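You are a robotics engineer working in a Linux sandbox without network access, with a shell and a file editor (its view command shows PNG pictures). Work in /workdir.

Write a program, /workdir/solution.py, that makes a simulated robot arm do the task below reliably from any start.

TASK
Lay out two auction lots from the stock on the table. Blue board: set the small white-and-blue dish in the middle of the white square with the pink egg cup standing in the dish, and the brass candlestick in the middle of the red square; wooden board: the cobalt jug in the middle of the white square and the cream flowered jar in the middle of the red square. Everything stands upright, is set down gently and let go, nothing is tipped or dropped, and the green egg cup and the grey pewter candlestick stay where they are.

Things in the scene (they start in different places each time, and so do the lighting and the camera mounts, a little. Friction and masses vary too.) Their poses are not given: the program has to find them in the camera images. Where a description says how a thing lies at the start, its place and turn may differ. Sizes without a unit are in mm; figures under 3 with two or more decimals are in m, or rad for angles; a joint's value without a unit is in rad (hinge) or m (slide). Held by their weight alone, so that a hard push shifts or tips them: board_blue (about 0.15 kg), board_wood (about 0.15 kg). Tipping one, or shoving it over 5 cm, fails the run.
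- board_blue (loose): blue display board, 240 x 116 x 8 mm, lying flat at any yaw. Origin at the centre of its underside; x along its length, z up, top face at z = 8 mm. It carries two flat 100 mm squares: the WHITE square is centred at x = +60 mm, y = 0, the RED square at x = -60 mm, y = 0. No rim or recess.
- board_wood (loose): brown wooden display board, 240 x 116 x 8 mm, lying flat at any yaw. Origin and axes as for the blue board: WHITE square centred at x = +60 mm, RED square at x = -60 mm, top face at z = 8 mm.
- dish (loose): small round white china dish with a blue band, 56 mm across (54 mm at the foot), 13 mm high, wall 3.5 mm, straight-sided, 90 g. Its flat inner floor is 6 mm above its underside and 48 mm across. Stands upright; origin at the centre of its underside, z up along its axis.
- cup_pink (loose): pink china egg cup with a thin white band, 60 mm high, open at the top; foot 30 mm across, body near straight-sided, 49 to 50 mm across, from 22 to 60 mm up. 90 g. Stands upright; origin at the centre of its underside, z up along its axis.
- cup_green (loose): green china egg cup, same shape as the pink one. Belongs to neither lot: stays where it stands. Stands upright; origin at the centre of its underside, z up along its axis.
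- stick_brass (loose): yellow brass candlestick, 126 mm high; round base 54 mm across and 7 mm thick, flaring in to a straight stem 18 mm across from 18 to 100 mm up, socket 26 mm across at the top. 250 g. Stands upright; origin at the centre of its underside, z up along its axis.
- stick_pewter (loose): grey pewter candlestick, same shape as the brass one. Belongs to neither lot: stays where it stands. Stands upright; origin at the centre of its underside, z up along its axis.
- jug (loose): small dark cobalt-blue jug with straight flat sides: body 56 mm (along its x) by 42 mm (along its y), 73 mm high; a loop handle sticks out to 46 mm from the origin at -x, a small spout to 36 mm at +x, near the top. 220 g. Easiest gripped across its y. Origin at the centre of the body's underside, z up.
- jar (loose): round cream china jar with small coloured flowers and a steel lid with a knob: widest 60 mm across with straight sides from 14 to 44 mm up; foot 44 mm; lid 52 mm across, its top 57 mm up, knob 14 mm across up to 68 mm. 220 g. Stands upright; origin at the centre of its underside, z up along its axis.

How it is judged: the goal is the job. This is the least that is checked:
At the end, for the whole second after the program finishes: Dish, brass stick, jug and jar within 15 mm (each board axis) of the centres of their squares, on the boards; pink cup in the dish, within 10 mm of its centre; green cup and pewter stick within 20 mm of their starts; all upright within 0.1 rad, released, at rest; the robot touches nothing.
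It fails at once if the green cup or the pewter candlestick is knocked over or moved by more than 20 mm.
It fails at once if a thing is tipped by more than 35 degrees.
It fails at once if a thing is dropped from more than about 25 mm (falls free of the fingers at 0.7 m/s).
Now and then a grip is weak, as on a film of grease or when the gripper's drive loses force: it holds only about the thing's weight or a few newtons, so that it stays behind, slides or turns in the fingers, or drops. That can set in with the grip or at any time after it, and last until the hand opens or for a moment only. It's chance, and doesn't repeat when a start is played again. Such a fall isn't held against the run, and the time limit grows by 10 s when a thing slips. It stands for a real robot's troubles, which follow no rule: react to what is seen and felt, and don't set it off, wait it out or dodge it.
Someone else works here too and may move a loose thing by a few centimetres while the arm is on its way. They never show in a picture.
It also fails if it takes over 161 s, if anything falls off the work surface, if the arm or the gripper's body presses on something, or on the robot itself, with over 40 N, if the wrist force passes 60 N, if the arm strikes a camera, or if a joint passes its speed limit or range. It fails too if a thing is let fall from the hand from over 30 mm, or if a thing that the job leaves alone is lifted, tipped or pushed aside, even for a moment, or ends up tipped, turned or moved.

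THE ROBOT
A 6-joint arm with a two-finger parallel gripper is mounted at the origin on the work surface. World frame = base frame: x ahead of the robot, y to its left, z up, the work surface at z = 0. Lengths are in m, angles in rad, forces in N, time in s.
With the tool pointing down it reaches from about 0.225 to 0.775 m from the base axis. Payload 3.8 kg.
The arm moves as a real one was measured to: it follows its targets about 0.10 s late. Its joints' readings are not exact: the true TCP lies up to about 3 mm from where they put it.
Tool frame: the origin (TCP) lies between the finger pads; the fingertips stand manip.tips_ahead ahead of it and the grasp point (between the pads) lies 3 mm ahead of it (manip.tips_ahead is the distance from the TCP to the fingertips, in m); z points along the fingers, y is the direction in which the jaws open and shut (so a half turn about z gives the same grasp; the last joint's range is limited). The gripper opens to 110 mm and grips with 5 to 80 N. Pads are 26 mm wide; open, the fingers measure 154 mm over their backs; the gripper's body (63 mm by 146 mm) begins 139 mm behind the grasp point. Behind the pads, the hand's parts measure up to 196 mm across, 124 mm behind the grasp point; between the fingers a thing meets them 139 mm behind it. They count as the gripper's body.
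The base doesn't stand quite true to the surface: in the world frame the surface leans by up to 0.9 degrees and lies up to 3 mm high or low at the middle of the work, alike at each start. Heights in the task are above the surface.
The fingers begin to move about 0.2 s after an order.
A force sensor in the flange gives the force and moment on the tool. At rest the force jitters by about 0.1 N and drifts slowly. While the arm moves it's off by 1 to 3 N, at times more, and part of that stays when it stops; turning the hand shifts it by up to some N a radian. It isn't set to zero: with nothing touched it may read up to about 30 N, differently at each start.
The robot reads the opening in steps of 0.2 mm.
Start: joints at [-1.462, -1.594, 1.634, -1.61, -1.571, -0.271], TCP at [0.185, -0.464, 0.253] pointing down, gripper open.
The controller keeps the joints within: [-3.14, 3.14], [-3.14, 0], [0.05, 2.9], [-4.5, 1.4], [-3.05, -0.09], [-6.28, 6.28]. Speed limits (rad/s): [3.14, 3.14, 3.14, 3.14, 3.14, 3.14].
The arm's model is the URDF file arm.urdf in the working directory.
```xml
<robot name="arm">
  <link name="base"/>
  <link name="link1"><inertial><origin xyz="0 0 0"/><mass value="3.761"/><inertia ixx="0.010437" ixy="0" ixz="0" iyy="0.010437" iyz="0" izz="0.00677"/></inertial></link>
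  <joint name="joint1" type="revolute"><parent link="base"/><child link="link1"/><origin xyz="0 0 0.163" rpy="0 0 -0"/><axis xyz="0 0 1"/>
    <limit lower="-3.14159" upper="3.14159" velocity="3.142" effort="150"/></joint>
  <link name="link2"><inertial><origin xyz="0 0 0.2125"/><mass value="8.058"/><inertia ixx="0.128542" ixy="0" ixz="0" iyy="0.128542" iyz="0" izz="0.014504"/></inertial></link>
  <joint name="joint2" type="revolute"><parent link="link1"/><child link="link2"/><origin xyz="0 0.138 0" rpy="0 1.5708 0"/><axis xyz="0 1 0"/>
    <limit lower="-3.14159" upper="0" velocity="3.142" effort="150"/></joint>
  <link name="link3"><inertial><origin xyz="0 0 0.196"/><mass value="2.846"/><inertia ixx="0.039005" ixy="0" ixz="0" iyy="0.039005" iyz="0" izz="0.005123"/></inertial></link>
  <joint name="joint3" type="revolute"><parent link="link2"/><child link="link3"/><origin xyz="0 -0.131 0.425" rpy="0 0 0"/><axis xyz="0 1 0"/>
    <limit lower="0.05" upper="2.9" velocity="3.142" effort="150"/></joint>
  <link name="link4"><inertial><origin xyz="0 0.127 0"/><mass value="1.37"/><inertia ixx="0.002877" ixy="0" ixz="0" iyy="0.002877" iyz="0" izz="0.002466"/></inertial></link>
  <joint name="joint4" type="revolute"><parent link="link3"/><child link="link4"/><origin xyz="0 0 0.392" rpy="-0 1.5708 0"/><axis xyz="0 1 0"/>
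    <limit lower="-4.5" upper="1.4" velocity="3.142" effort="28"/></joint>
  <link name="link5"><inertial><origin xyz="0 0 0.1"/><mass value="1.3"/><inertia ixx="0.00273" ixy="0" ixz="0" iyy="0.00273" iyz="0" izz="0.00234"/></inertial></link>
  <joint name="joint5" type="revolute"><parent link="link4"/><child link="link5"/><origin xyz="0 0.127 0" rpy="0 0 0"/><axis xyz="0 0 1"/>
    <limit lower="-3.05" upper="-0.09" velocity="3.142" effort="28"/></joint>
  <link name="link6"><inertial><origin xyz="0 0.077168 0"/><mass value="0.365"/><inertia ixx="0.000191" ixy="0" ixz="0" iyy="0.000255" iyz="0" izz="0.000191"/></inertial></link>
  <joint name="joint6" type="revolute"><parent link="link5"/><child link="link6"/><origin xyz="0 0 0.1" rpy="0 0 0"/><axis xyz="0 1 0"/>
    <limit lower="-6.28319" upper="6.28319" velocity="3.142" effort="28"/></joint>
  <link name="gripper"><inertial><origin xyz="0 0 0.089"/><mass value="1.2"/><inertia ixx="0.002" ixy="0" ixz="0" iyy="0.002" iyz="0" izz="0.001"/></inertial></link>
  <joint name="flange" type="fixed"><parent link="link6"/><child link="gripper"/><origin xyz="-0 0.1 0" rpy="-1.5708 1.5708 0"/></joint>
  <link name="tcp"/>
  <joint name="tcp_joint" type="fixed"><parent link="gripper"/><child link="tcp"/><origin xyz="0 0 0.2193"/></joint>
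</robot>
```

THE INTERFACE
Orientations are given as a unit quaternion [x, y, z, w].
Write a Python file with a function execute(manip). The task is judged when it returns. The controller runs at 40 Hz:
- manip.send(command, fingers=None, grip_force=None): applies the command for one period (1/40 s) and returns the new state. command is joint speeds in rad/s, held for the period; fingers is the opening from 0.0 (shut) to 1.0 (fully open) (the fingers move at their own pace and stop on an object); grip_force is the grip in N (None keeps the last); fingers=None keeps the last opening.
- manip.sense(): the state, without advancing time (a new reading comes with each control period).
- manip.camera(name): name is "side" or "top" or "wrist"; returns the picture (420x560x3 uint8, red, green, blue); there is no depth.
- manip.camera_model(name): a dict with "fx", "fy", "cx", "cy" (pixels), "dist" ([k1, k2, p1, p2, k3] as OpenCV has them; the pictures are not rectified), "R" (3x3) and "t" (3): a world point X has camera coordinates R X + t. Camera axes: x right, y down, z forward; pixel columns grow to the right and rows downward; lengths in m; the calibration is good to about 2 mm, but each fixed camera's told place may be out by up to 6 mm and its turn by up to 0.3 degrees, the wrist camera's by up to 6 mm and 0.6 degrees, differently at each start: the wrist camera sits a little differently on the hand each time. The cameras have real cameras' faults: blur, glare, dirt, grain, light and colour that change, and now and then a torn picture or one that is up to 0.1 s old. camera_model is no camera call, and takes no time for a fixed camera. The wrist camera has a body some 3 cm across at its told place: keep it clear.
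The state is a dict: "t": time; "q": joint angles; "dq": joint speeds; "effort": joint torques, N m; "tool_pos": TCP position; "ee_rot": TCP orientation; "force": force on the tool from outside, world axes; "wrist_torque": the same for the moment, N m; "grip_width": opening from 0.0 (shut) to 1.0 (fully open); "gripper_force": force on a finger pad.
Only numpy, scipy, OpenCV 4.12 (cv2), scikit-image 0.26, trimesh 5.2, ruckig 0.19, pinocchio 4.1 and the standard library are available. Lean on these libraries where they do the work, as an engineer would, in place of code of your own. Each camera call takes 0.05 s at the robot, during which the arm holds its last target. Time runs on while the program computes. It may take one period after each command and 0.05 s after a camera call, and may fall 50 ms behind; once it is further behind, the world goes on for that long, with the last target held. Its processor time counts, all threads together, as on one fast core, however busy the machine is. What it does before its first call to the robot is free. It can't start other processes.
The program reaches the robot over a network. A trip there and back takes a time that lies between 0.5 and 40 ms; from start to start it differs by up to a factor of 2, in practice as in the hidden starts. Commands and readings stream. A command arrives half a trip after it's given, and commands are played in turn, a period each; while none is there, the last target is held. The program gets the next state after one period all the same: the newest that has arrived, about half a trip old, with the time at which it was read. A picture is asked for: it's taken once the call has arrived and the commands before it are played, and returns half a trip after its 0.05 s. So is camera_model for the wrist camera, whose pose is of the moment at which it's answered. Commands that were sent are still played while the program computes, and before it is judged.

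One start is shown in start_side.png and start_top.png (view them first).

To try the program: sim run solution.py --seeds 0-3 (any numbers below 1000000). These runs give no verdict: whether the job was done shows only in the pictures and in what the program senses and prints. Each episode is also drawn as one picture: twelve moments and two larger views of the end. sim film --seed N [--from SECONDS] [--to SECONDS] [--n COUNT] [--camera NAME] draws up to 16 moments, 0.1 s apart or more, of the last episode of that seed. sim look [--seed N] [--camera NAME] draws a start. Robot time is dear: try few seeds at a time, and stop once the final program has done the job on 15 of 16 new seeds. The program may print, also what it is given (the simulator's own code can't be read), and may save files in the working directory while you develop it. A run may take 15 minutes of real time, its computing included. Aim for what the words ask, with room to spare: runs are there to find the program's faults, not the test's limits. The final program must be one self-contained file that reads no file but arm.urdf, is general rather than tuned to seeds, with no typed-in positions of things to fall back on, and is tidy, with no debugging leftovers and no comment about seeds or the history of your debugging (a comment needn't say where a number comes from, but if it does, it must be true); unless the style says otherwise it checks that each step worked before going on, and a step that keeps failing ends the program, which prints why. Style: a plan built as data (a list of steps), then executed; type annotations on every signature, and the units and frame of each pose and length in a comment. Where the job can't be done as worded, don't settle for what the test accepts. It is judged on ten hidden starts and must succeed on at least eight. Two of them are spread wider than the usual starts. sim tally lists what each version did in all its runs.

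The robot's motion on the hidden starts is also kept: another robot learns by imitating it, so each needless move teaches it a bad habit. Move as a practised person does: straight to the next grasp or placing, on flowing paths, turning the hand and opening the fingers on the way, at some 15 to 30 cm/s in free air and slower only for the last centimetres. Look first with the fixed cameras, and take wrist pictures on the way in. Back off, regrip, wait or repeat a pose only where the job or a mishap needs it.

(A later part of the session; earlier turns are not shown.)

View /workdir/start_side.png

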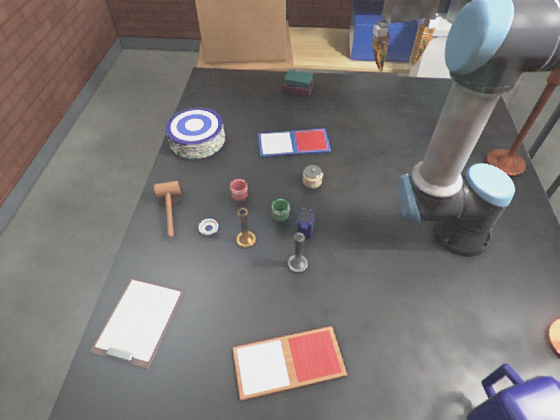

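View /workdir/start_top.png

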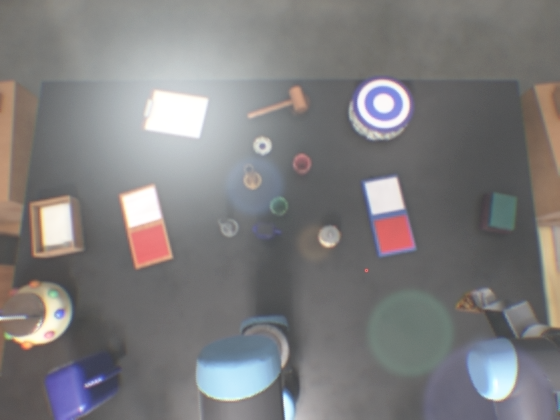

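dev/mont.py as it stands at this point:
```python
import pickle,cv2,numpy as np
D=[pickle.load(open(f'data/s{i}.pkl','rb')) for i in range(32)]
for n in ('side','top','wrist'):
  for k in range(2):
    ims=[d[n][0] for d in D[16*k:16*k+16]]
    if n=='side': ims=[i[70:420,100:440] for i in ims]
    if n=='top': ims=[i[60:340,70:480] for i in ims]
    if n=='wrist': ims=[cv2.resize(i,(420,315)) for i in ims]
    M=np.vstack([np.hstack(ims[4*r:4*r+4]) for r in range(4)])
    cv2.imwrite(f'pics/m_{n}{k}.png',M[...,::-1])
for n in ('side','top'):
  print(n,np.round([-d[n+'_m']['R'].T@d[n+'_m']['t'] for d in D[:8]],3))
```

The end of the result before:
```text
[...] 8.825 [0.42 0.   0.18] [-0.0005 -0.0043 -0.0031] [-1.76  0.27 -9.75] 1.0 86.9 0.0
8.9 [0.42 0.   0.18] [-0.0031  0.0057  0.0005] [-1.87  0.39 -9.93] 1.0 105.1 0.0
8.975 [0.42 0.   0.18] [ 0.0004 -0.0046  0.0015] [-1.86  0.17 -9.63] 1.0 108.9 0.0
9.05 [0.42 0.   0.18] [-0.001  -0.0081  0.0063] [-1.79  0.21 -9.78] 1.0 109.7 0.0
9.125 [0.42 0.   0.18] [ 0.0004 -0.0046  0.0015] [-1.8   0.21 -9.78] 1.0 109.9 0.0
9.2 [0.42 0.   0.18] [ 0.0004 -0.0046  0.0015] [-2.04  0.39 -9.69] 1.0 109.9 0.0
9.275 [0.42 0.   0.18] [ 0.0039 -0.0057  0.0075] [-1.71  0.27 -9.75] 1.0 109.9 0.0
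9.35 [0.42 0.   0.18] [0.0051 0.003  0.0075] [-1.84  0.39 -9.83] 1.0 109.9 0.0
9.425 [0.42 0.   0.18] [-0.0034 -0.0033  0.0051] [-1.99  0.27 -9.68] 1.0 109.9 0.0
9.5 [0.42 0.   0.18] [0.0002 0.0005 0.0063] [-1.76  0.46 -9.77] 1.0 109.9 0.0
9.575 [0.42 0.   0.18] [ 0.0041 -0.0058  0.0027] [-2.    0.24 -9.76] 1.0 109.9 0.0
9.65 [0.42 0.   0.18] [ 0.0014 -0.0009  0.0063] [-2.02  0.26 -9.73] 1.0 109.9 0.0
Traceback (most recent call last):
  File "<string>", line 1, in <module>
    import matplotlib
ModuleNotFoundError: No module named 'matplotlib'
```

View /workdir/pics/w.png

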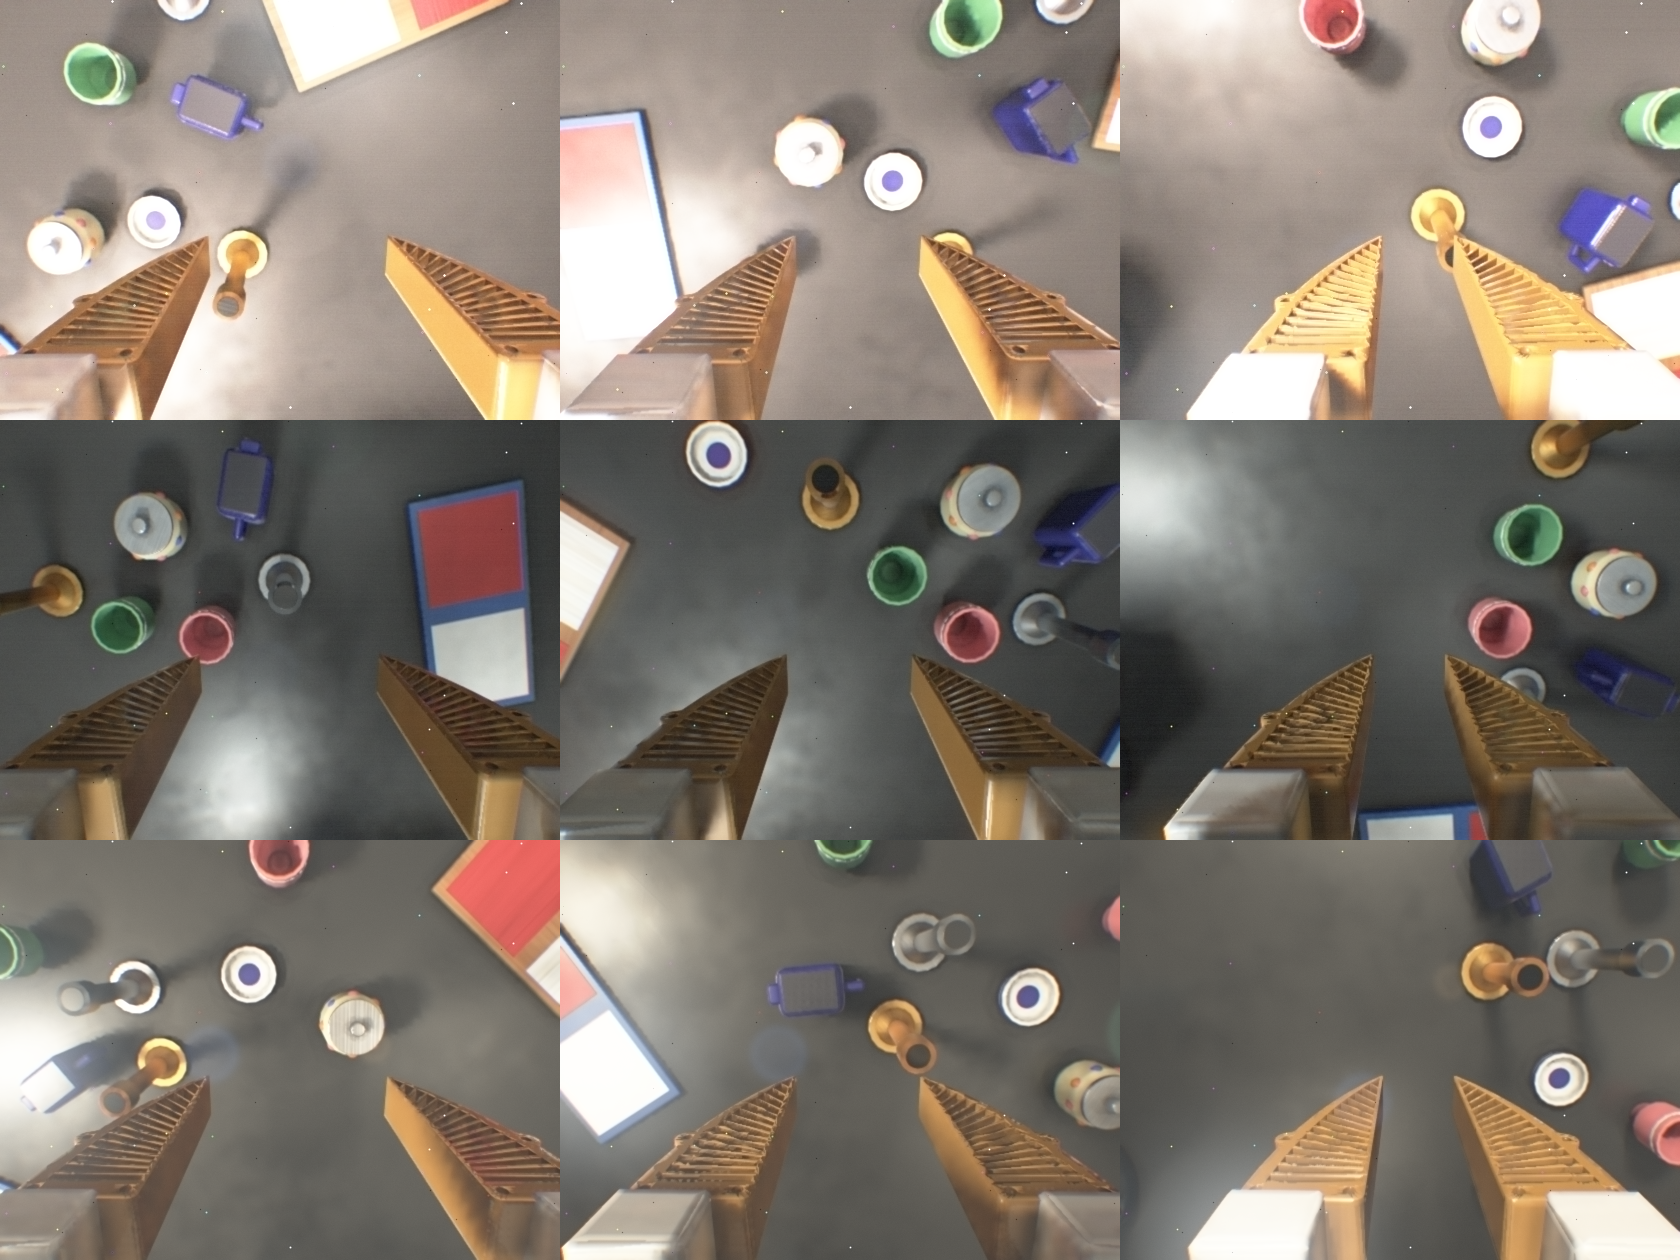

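```bash
cd /workdir; cat > dev/v3.py <<'E'
import pickle,cv2,numpy as np
W=[[p[1] for p in pickle.load(open(f'data/w{i}.pkl','rb'))[1] if p[0]=='wrist'][1:4] for i in range(3)]
C=[(0,0,215,105),(0,1,485,120),(0,2,485,230),(1,0,245,65),(2,1,255,150),(0,0,65,240),(1,2,490,160),(0,2,372,125),(2,1,470,155),(1,2,380,205),(0,0,100,75),(2,2,500,115),(2,1,340,195),(1,0,285,165),(2,0,110,150)]
t=[cv2.resize(cv2.getRectSubPix(W[a][b],(110,110),(x,y)),(330,330),interpolation=cv2.INTER_CUBIC) for a,b,x,y in C]
cv2.imwrite('pics/z.png',np.vstack([np.hstack(t[5*i:5*i+5]) for i in range(3)])[...,::-1])
cv2.imwrite('pics/z2.png',cv2.resize(W[2][1][200:,:,::-1],None,fx=3,fy=3,interpolation=cv2.INTER_CUBIC))
log,pics=pickle.load(open('data/w0.pkl','rb'))
from scipy.spatial.transform import Rotation as Ro
for n,im,m,s,t0 in pics:
    if n=='wrist':
        Rt=Ro.from_quat(s['ee_rot']).as_matrix(); print((Rt.T@(-m['R'].T@m['t']-s['tool_pos'])).round(5),(m['R']@Rt).round(4).tolist(), s['grip_width']*110)
E
python dev/v3.py
```

View /workdir/pics/z.png

View /workdir/pics/z2.png

View /workdir/pics/film_35_2.png

```text
[-0.07928  0.01128 -0.1988 ] [[-0.0003, -1.0, 0.0006], [0.9707, -0.0005, -0.2404], [0.2404, 0.0005, 0.9707]] 109.9323076923077
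[-0.07929  0.01128 -0.1988 ] [[-0.0003, -1.0, 0.0006], [0.9707, -0.0005, -0.2403], [0.2403, 0.0005, 0.9707]] 109.9323076923077
[-0.07928  0.01128 -0.1988 ] [[-0.0003, -1.0, 0.0006], [0.9707, -0.0004, -0.2404], [0.2404, 0.0005, 0.9707]] 76.99303167420814
[-0.07928  0.01128 -0.1988 ] [[-0.0003, -1.0, 0.0006], [0.9707, -0.0004, -0.2404], [0.2404, 0.0005, 0.9707]] 44.0537556561086
[-0.07928  0.01128 -0.1988 ] [[-0.0003, -1.0, 0.0006], [0.9707, -0.0005, -0.2404], [0.2404, 0.0005, 0.9707]] 0.4041628959276018
```

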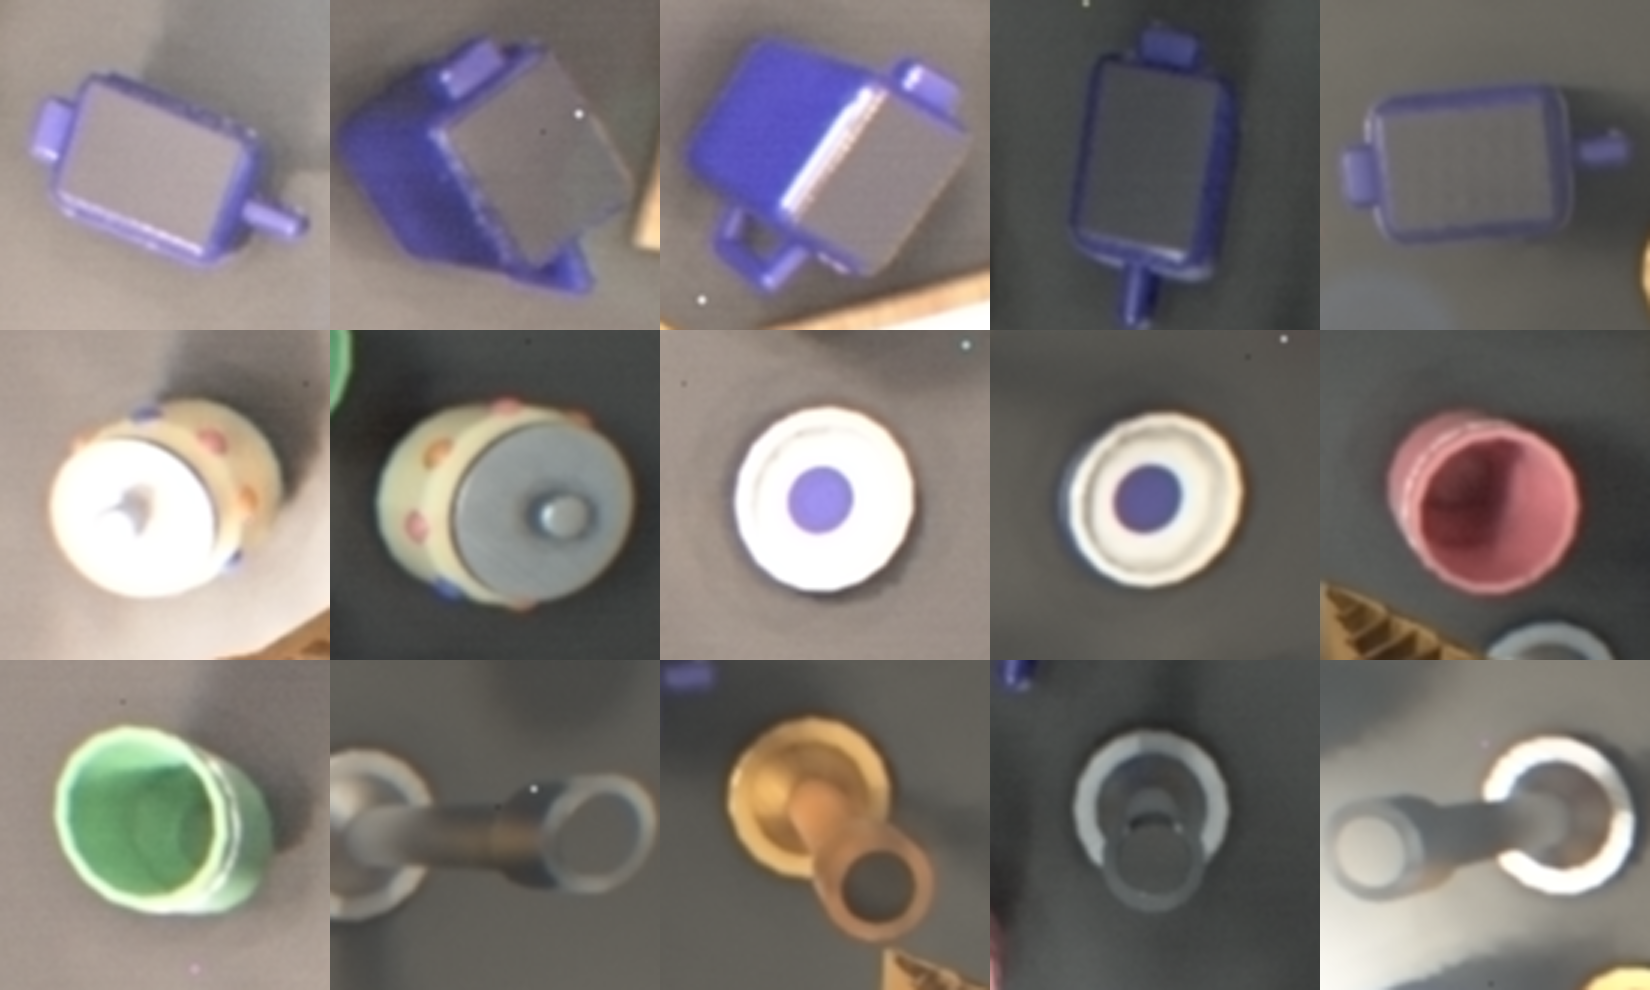

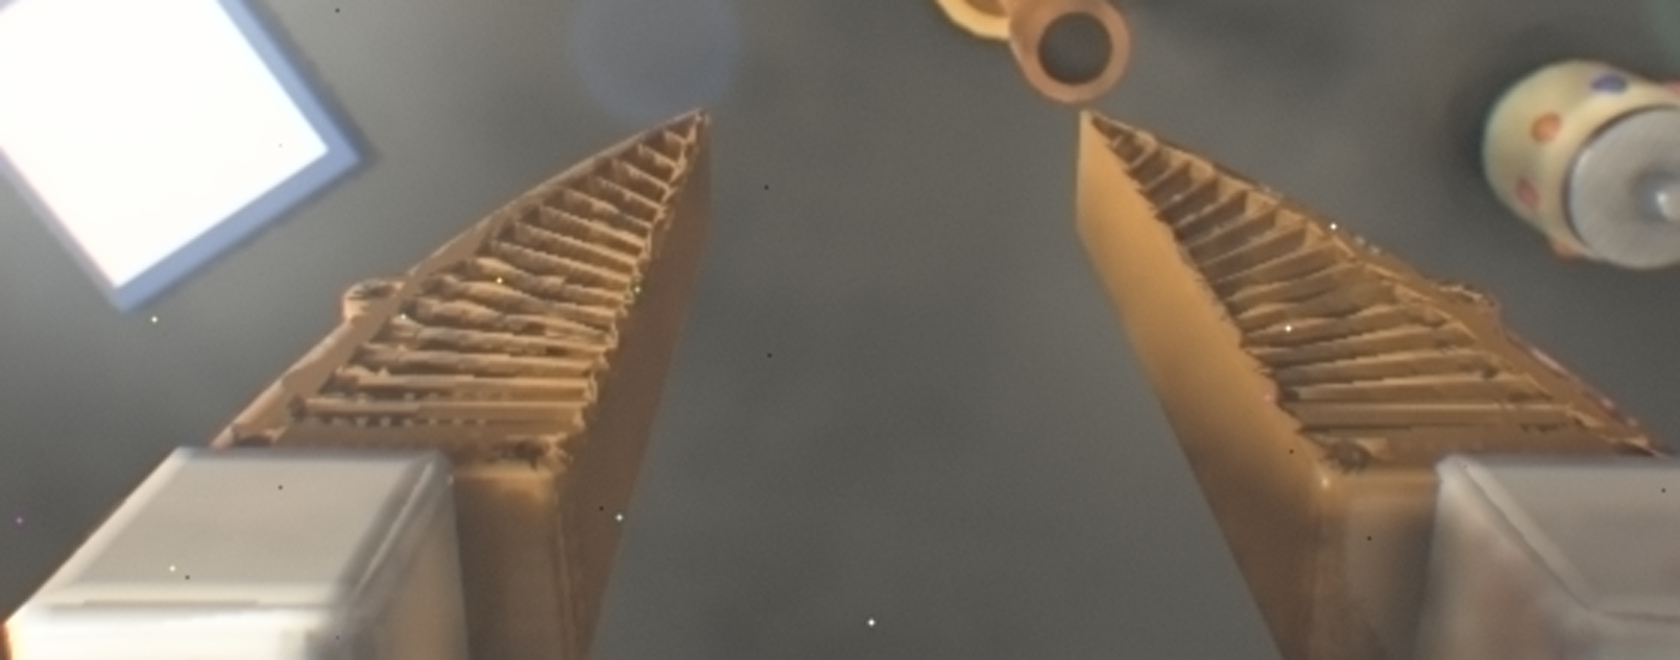

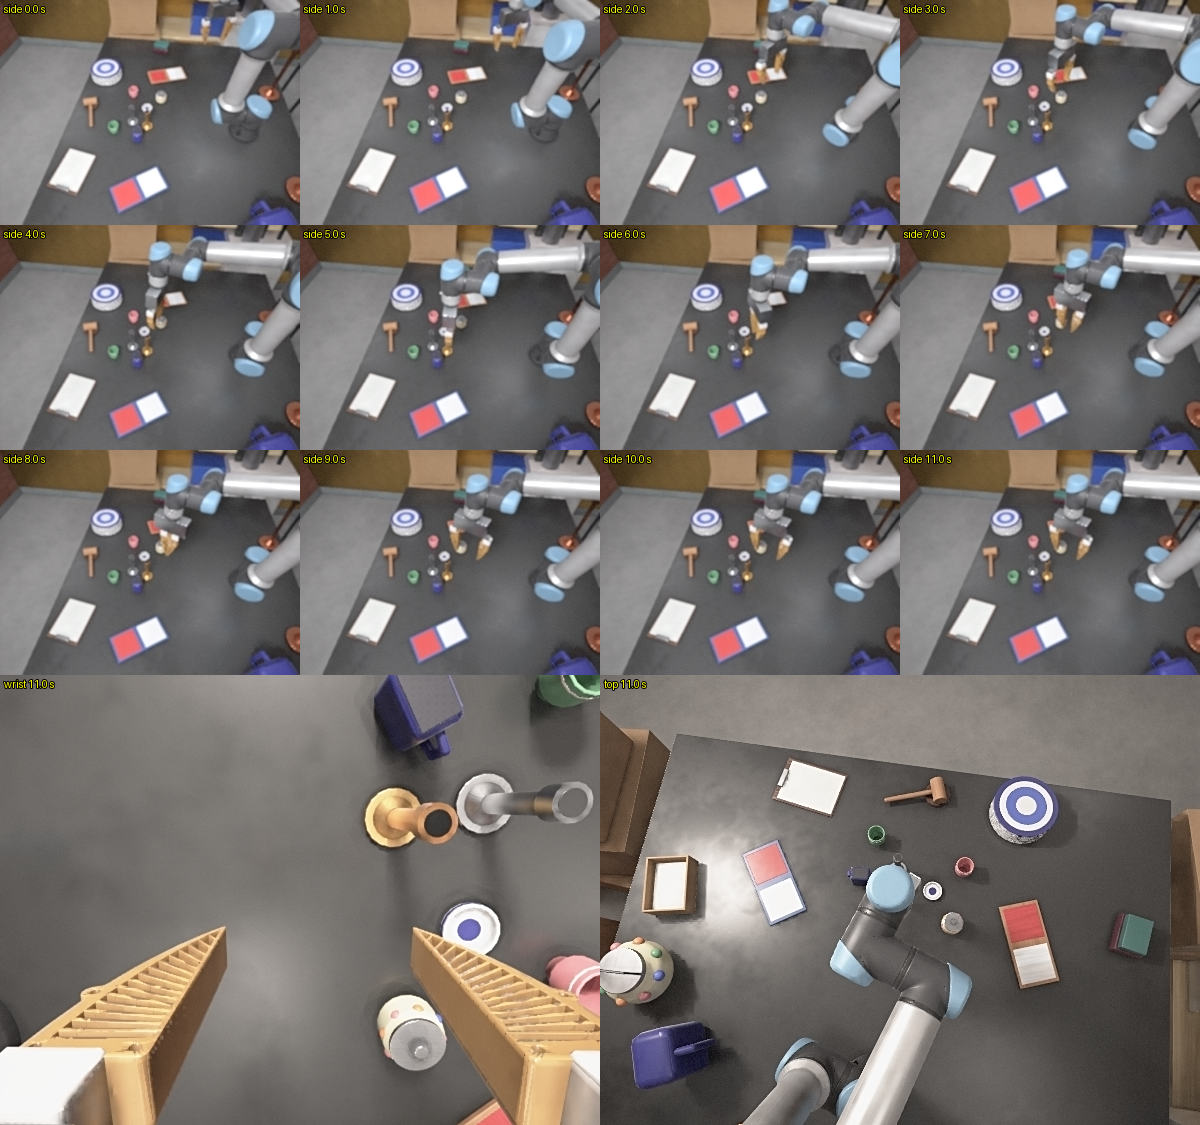

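```bash
cd /workdir; cat > dev/vis.py <<'E'
from __future__ import annotations
import math
from dataclasses import dataclass, field
import cv2, numpy as np
cv2.setNumThreads(1)
Array = np.ndarray

def rings(*profile):
    a = np.linspace(0, 2*np.pi, 24, endpoint=False)
    return np.vstack([np.c_[r*np.cos(a), r*np.sin(a), np.full(a.size, z)] for r, z in profile])/1000
def box(x, y, z):
    return np.array([(i, j, k) for i in x for j in y for k in z])/1000
TABLE=(100,100,100); WHITE=(230,230,230); RED=(200,60,65); COBALT=(45,45,125)
def cup(c,ci): return ((rings((15,0),(24.5,22),(25,60)),c),(rings((25,60)),tuple(1.15*v for v in c)),(rings((21.5,60)),ci))
def stick(b,s,h): return ((rings((27,0),(27,7)),b),(rings((18,8)),tuple((u+v)/2 for u,v in zip(b,s))),(rings((9,14),(9,100)),s),(rings((9,100),(13,110),(13,126)),s),(rings((13,126)),tuple(1.25*v for v in s)),(rings((9,126)),h))
def board(c): return ((box((-120,120),(-58,58),(0,8)),c),(box((10,110),(-50,50),(8,)),WHITE),(box((-110,-10),(-50,50),(8,)),RED))
PARTS={
 'board_blue':board((70,105,185)),'board_wood':board((205,145,100)),
 'dish':((rings((27,0),(28,12)),(120,125,160)),(rings((28,13)),WHITE),(rings((10,6)),(100,95,185))),
 'cup_pink':cup((190,100,110),(165,70,80)),'cup_green':cup((85,155,100),(60,125,75)),
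 'stick_brass':stick((215,165,80),(125,90,45),(70,65,60)),'stick_pewter':stick((175,175,175),(75,75,75),(80,80,80)),
 'jug':((box((-46,-28),(-3.5,3.5),(22,58)),COBALT),(box((-28,28),(-21,21),(0,69)),COBALT),(box((26,36),(-8,8),(60,69)),COBALT),(box((-23,23),(-17,17),(73,)),(90,90,95))),
 'jar':((rings((22,0),(30,14),(30,44),(26,54)),(205,190,160)),(rings((26,57)),(170,170,170)),(rings((7,58),(7,68)),(200,200,200))),
}
def rz(a): c,s=math.cos(a),math.sin(a); return np.array([[c,-s,0],[s,c,0],[0,0,1.]])

def edge_field(rgb, floor):
    gx=cv2.Sobel(rgb,cv2.CV_32F,1,0,scale=1/8); gy=cv2.Sobel(rgb,cv2.CV_32F,0,1,scale=1/8)
    mix=np.array([[1,1,1],[2.,-2,0],[1,1,-2]],np.float32)/np.float32(3); add=np.ones((1,3),np.float32)
    gx=cv2.transform(gx,mix); gy=cv2.transform(gy,mix)
    xx,yy,xy=(cv2.transform(p,add) for p in (gx*gx,gy*gy,gx*gy))
    g=np.sqrt(xx+yy)+1e-3
    if floor is None: floor=1.0+1.5*np.median(g[::3,::3])
    w=1/(g*(cv2.GaussianBlur(g,(0,0),2.)+floor))
    return cv2.merge([(xx-yy)*w,2*xy*w])

def colour_field(rgb, grey):
    lum,a,b=cv2.split(cv2.transform(rgb,np.array([[1/3,1/3,1/3],[.87,-.87,0],[.5,.5,-1]],np.float32)))
    n=np.sqrt(a*a+b*b+(8+.12*lum)**2)
    return cv2.merge([a/n,b/n,.6*np.tanh(3*np.log((lum+10)/(grey+10)))])

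class View:
    def __init__(self,img,m):
        self.K=np.array([[m['fx'],0,m['cx']],[0,m['fy'],m['cy']],[0,0,1]]); self.dist=np.asarray(m['dist'],float)
        self.R=np.array(m['R']); self.t=np.array(m['t']); self.eye=-self.R.T@self.t
        s=img[::8,::8].reshape(-1,3).astype(np.float32)+5; s=s/s.mean(1,keepdims=True)
        n=s[np.ptp(s,axis=1)<.4]
        gain=1/np.median(n,axis=0)
        self.rgb=cv2.transform(cv2.GaussianBlur(img,(3,3),.6).astype(np.float32),np.diag(gain))
        small=cv2.cvtColor(cv2.resize(img,(70,52),interpolation=cv2.INTER_AREA),cv2.COLOR_RGB2GRAY)
        k=int(.14*m['fx']/self.eye[2]/8)|1
        self.grey=cv2.resize(cv2.medianBlur(small,k),img.shape[1::-1]).astype(np.float32)
        self.seen=np.ones(img.shape[:2],np.uint8)
    def project(self,P):
        return cv2.projectPoints(np.asarray(P,float),cv2.Rodrigues(self.R)[0],self.t,self.K,self.dist)[0][:,0]
    def plan(self,corner,z,size,res):
        H=np.c_[self.R[:,0]*res,self.R[:,1]*res,self.R@np.r_[corner,z]+self.t]
        mx,my=cv2.initUndistortRectifyMap(self.K,self.dist,np.eye(3),np.linalg.inv(H),size,cv2.CV_32FC1)
        rgb=cv2.remap(self.rgb,mx,my,cv2.INTER_LINEAR,borderMode=cv2.BORDER_REPLICATE)
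        rgb=cv2.GaussianBlur(rgb,(3,3),.7)
        grey=cv2.remap(self.grey,mx,my,cv2.INTER_LINEAR,borderMode=cv2.BORDER_REPLICATE)
        seen=cv2.erode(cv2.remap(self.seen,mx,my,cv2.INTER_NEAREST),np.ones((3,3))).astype(np.float32)
        return rgb,edge_field(rgb,None)*seen[...,None],colour_field(rgb,grey),seen

def template(name,pose,eye,res):
    up=eye[2]-pose[2]; polys=[]
    for P,c in PARTS[name]:
        P=P@rz(pose[3]).T
        polys.append((P[:,:2]+(P[:,:2]+pose[:2]-eye[:2])*(P[:,2:]/(up-P[:,2:])))/res)
    al=np.vstack(polys); lo=np.floor(al.min(0)).astype(int)-3; size=np.ceil(al.max(0)).astype(int)+4-lo
    S=3
    im=np.zeros((size[1]*S,size[0]*S,4),np.uint8); im[:]=(*TABLE,0)
    for p,(P,c) in zip(polys,PARTS[name]):
        cv2.fillConvexPoly(im,cv2.convexHull(np.round(((p-lo)*S+(S-1)/2)*16).astype(np.int32)),(*c,255),shift=4)
    im=cv2.GaussianBlur(cv2.resize(im,tuple(size),interpolation=cv2.INTER_AREA).astype(np.float32),(3,3),.8)
    rgb=np.ascontiguousarray(im[...,:3])
    return lo,edge_field(rgb,5.),colour_field(rgb,100.),(im[...,3]/255)**2

def cc(a,b): return cv2.matchTemplate(a,b,cv2.TM_CCORR)
def score_map(view,name,pose,n,res,yaws,parts=False):
    T=[template(name,np.r_[pose[:3],y],view.eye,res) for y in yaws]
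    lo=np.min([t[0] for t in T],0); hi=np.max([t[0]+t[3].shape[::-1] for t in T],0)
    n=np.broadcast_to(n,2)
    rgb,e,c,seen=view.plan(pose[:2]+(lo-n)*res,pose[2],tuple(int(v) for v in hi-lo+2*n),res)
    c=np.dstack([c,(c*c).sum(2)])*seen[...,None]
    out=[]
    for l,te,tc,m in T:
        x,y=l-lo; sl=np.s_[y:y+m.shape[0]+2*n[1],x:x+m.shape[1]+2*n[0]]
        te=te/(te*te).sum(); m=m/m.sum()
        E=cc(e[sl],te)
        C=cc(c[sl],np.dstack([2*tc,-np.ones_like(m)])*m[...,None])+cc(seen[sl],m*(.5-(tc*tc).sum(2)))
        out.append((E,C) if parts else E+.7*C)
    return np.array(out)
E
cat > dev/t1.py <<'E'
import sys,pickle,time; sys.path.insert(0,'dev')
from vis import *
def peaks(S,k,r):
    S=S.copy(); o=[]
    for _ in range(k):
        i,j=np.unravel_index(S.argmax(),S.shape); o.append((S[i,j],j,i)); cv2.circle(S,(int(j),int(i)),r,-9,-1)
    return o
def search(views,name):
    board=name.startswith('board'); res=.008 if board else .004
    yaws=np.arange(24)*np.pi/12 if board else np.arange(4)*np.pi/4 if name=='jug' else [0]
    cand=[]
    if board: tiles=[(.48,0)]; n=np.array([36,66])
    else: tiles=[(x,y) for x in (.36,.6) for y in (-.36,-.12,.12,.36)]; n=np.array([30,30])
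    for c in tiles:
        S=sum(np.array([cv2.dilate(s,np.ones((2,2) if board else (3,3))) for s in score_map(v,name,np.r_[c,0,0],n,res,yaws)]) for v in views)/len(views)
        for s,j,i in peaks(S.max(0),3,int(.04/res)): cand.append((s,np.r_[c+(np.array([j,i])-n)*res,0,yaws[S[:,i,j].argmax()]]))
    cand.sort(key=lambda c:-c[0]); out=[]
    for s,p in cand[:2 if board else 6]:
        yaws=p[3]+np.arange(-3,4)*.05 if board else np.arange(16)*np.pi/8 if name=='jug' else [0]
        res=.004 if board else .0025; n=6
        A=[score_map(v,name,p,n,res,yaws) for v in views]
        S=sum(np.array([cv2.GaussianBlur(cv2.dilate(s,np.ones((3,3))),(3,3),.8) for s in a]) for a in A)/len(A)
        k,i,j=np.unravel_index(S.argmax(),S.shape); q=np.r_[p[:2]+(np.array([j,i])-n)*res,0,yaws[k]]
        if all(np.linalg.norm(q[:2]-o[1][:2])>.03 for o in out): out.append((S.max(),q))
    out.sort(key=lambda c:-c[0]); return out
def draw(im,v,name,p,col,k=1):
    for P,c in PARTS[name]:
        cv2.polylines(im,[cv2.convexHull((((v.project(P@rz(p[3]).T+p[:3])+.5)*k-.5)*16).astype(np.int32))],True,col,1,cv2.LINE_AA,4)
if __name__=='__main__':
  G={}
  for i in range(32):
    d=pickle.load(open(f'data/s{i}.pkl','rb')); t=time.process_time()
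    ims=[np.median(d[n],0).astype(np.uint8) for n in ('side','top')]
    V=[View(im,d[n+'_m']) for im,n in zip(ims,('side','top'))]
    r={n:search(V,n) for n in PARTS}; G[i]=r
    print(i,'%.2f'%(time.process_time()-t),' '.join('%s %.2f/%.2f'%(n[-5:],c[0][0],c[1][0] if len(c)>1 else 0) for n,c in r.items()))
  pickle.dump(G,open('data/G.pkl','wb'))
E
OMP_NUM_THREADS=1 python dev/t1.py
```

```text
0 2.16 _blue 1.11/0.57 _wood 1.20/0.70 dish 1.10/0.55 _pink 0.95/0.58 green 0.87/0.05 brass 0.83/0.30 ewter 0.67/0.66 jug 0.63/0.10 jar 0.95/0.64
1 2.09 _blue 1.15/0.59 _wood 1.22/0.73 dish 1.15/0.59 _pink 1.05/0.58 green 1.01/0.11 brass 0.94/0.18 ewter 0.75/0.69 jug 0.60/0.14 jar 0.94/0.55
2 2.07 _blue 1.05/0.49 _wood 1.19/0.60 dish 0.95/0.64 _pink 1.02/0.51 green 0.98/0.08 brass 0.84/0.27 ewter 0.77/0.56 jug 0.54/0.12 jar 1.03/0.47
3 2.03 _blue 1.13/0.60 _wood 1.17/0.69 dish 1.09/0.51 _pink 0.89/0.55 green 0.83/0.06 brass 0.84/0.22 ewter 0.74/0.72 jug 0.63/0.02 jar 0.94/0.37
4 2.03 _blue 1.06/0.47 _wood 1.13/0.63 dish 1.03/0.45 _pink 0.97/0.55 green 0.84/-0.09 brass 0.87/0.20 ewter 0.62/0.60 jug 0.49/0.04 jar 0.97/0.43
5 2.05 _blue 1.08/0.54 _wood 1.05/0.74 dish 0.98/0.59 _pink 0.93/0.53 green 1.05/0.14 brass 0.99/0.30 ewter 0.78/0.61 jug 0.64/0.27 jar 0.85/0.51
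6 2.02 _blue 1.10/0.51 _wood 1.19/0.77 dish 1.04/0.59 _pink 0.92/0.51 green 0.89/-0.11 brass 0.84/0.31 ewter 0.78/0.57 jug 0.51/0.07 jar 0.98/0.35
7 1.98 _blue 1.06/0.58 _wood 1.19/0.66 dish 1.04/0.50 _pink 0.91/0.57 green 0.91/0.10 brass 0.81/0.29 ewter 0.93/0.70 jug 0.66/0.19 jar 0.93/0.55
8 1.97 _blue 1.17/0.54 _wood 1.17/0.80 dish 1.07/0.67 _pink 0.84/0.53 green 0.93/0.01 brass 0.89/0.18 ewter 0.78/0.64 jug 0.53/0.12 jar 0.88/0.42
9 2.17 _blue 0.99/0.51 _wood 1.00/0.58 dish 0.93/0.53 _pink 0.98/0.47 green 0.90/0.03 brass 0.78/0.25 ewter 0.82/0.61 jug 0.63/0.18 jar 0.86/0.44
10 2.26 _blue 1.18/0.56 _wood 1.25/0.77 dish 1.05/0.55 _pink 0.96/0.54 green 1.02/-0.01 brass 0.93/0.17 ewter 0.88/0.66 jug 0.60/0.16 jar 0.94/0.40
11 2.13 _blue 0.92/0.43 _wood 1.00/0.60 dish 0.73/0.58 _pink 0.57/0.47 green 0.66/0.00 brass 0.63/0.20 ewter 0.65/0.51 jug 0.54/0.18 jar 0.88/0.40
12 2.14 _blue 1.06/0.54 _wood 1.04/0.71 dish 1.06/0.61 _pink 0.99/0.59 green 0.76/0.09 brass 0.82/0.20 ewter 0.71/0.65 jug 0.41/0.16 jar 0.88/0.41
13 2.24 _blue 0.91/0.57 _wood 1.23/0.64 dish 0.83/0.62 _pink 0.83/0.52 green 0.81/-0.07 brass 0.77/0.27 ewter 0.99/0.59 jug 0.71/0.27 jar 0.76/0.50
14 2.23 _blue 1.04/0.58 _wood 1.15/0.64 dish 0.98/0.65 _pink 0.87/0.55 green 0.78/0.07 brass 0.88/0.18 ewter 0.91/0.57 jug 0.50/0.04 jar 0.86/0.42
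15 2.07 _blue 1.10/0.43 _wood 0.98/0.74 dish 1.06/0.46 _pink 0.86/0.52 green 0.88/0.04 brass 0.87/0.21 ewter 0.95/0.71 jug 0.47/0.05 jar 0.76/0.57
16 2.11 _blue 1.02/0.52 _wood 1.19/0.56 dish 0.78/0.42 _pink 0.68/0.51 green 0.67/0.09 brass 0.82/0.26 ewter 0.77/0.57 jug 0.47/0.06 jar 0.81/0.42
17 2.06 _blue 1.11/0.45 _wood 1.10/0.73 dish 1.03/0.55 _pink 0.98/0.51 green 0.93/0.02 brass 0.71/0.20 ewter 0.67/0.61 jug 0.58/0.17 jar 0.92/0.53
18 2.07 _blue 0.99/0.64 _wood 0.97/0.62 dish 0.97/0.65 _pink 0.99/0.48 green 0.86/0.06 brass 0.81/0.22 ewter 0.82/0.63 jug 0.50/0.14 jar 0.85/0.54
19 2.05 _blue 0.96/0.60 _wood 1.25/0.64 dish 1.06/0.42 _pink 0.75/0.54 green 0.47/-0.00 brass 0.76/0.25 ewter 0.88/0.63 jug 0.69/0.24 jar 0.79/0.42
20 2.11 _blue 1.03/0.52 _wood 1.14/0.68 dish 1.10/0.64 _pink 1.00/0.54 green 0.93/-0.08 brass 0.99/0.21 ewter 0.79/0.71 jug 0.50/0.14 jar 0.90/0.51
21 2.19 _blue 1.03/0.45 _wood 1.10/0.60 dish 0.81/0.41 _pink 0.78/0.53 green 0.72/0.01 brass 0.75/0.20 ewter 0.57/0.52 jug 0.50/0.06 jar 0.62/0.30
22 2.04 _blue 1.11/0.61 _wood 1.26/0.70 dish 1.08/0.62 _pink 1.05/0.55 green 0.91/0.10 brass 0.95/0.24 ewter 0.92/0.56 jug 0.61/0.07 jar 0.92/0.41
23 2.08 _blue 1.16/0.37 _wood 0.87/0.76 dish 1.05/0.60 _pink 0.89/0.49 green 0.60/-0.06 brass 0.93/0.19 ewter 1.01/0.54 jug 0.46/0.05 jar 0.86/0.32
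24 2.09 _blue 1.05/0.52 _wood 0.99/0.63 dish 0.99/0.68 _pink 0.86/0.53 green 0.82/0.03 brass 0.76/0.19 ewter 0.73/0.56 jug 0.54/0.13 jar 0.92/0.46
25 2.12 _blue 1.16/0.55 _wood 1.17/0.77 dish 0.97/0.52 _pink 0.78/0.52 green 0.88/0.04 brass 0.91/0.20 ewter 1.01/0.62 jug 0.63/0.29 jar 0.92/0.44
26 2.09 _blue 1.00/0.46 _wood 1.12/0.74 dish 1.04/0.52 _pink 0.93/0.57 green 0.90/0.03 brass 0.93/0.28 ewter 0.71/0.66 jug 0.59/0.22 jar 0.95/0.57
27 2.11 _blue 1.10/0.61 _wood 1.23/0.72 dish 1.04/0.58 _pink 0.67/0.59 green 0.73/0.01 brass 0.72/0.25 ewter 0.73/0.68 jug 0.48/0.17 jar 0.62/0.48
28 2.10 _blue 1.17/0.50 _wood 1.17/0.82 dish 1.09/0.64 _pink 0.86/0.53 green 0.91/0.06 brass 0.79/0.20 ewter 1.08/0.69 jug 0.60/0.20 jar 1.02/0.43
29 2.12 _blue 1.12/0.52 _wood 1.18/0.65 dish 1.01/0.68 _pink 1.03/0.57 green 0.74/0.06 brass 0.64/0.25 ewter 0.92/0.60 jug 0.57/0.19 jar 0.88/0.43
30 2.12 _blue 1.15/0.44 _wood 1.04/0.75 dish 0.81/0.48 _pink 0.81/0.47 green 0.70/0.02 brass 0.79/0.23 ewter 0.76/0.49 jug 0.54/0.21 jar 0.67/0.40
31 2.13 _blue 0.99/0.55 _wood 1.06/0.57 dish 0.95/0.58 _pink 0.89/0.54 green 0.85/-0.03 brass 0.69/0.23 ewter 0.78/0.59 jug 0.44/0.14 jar 0.84/0.53
```

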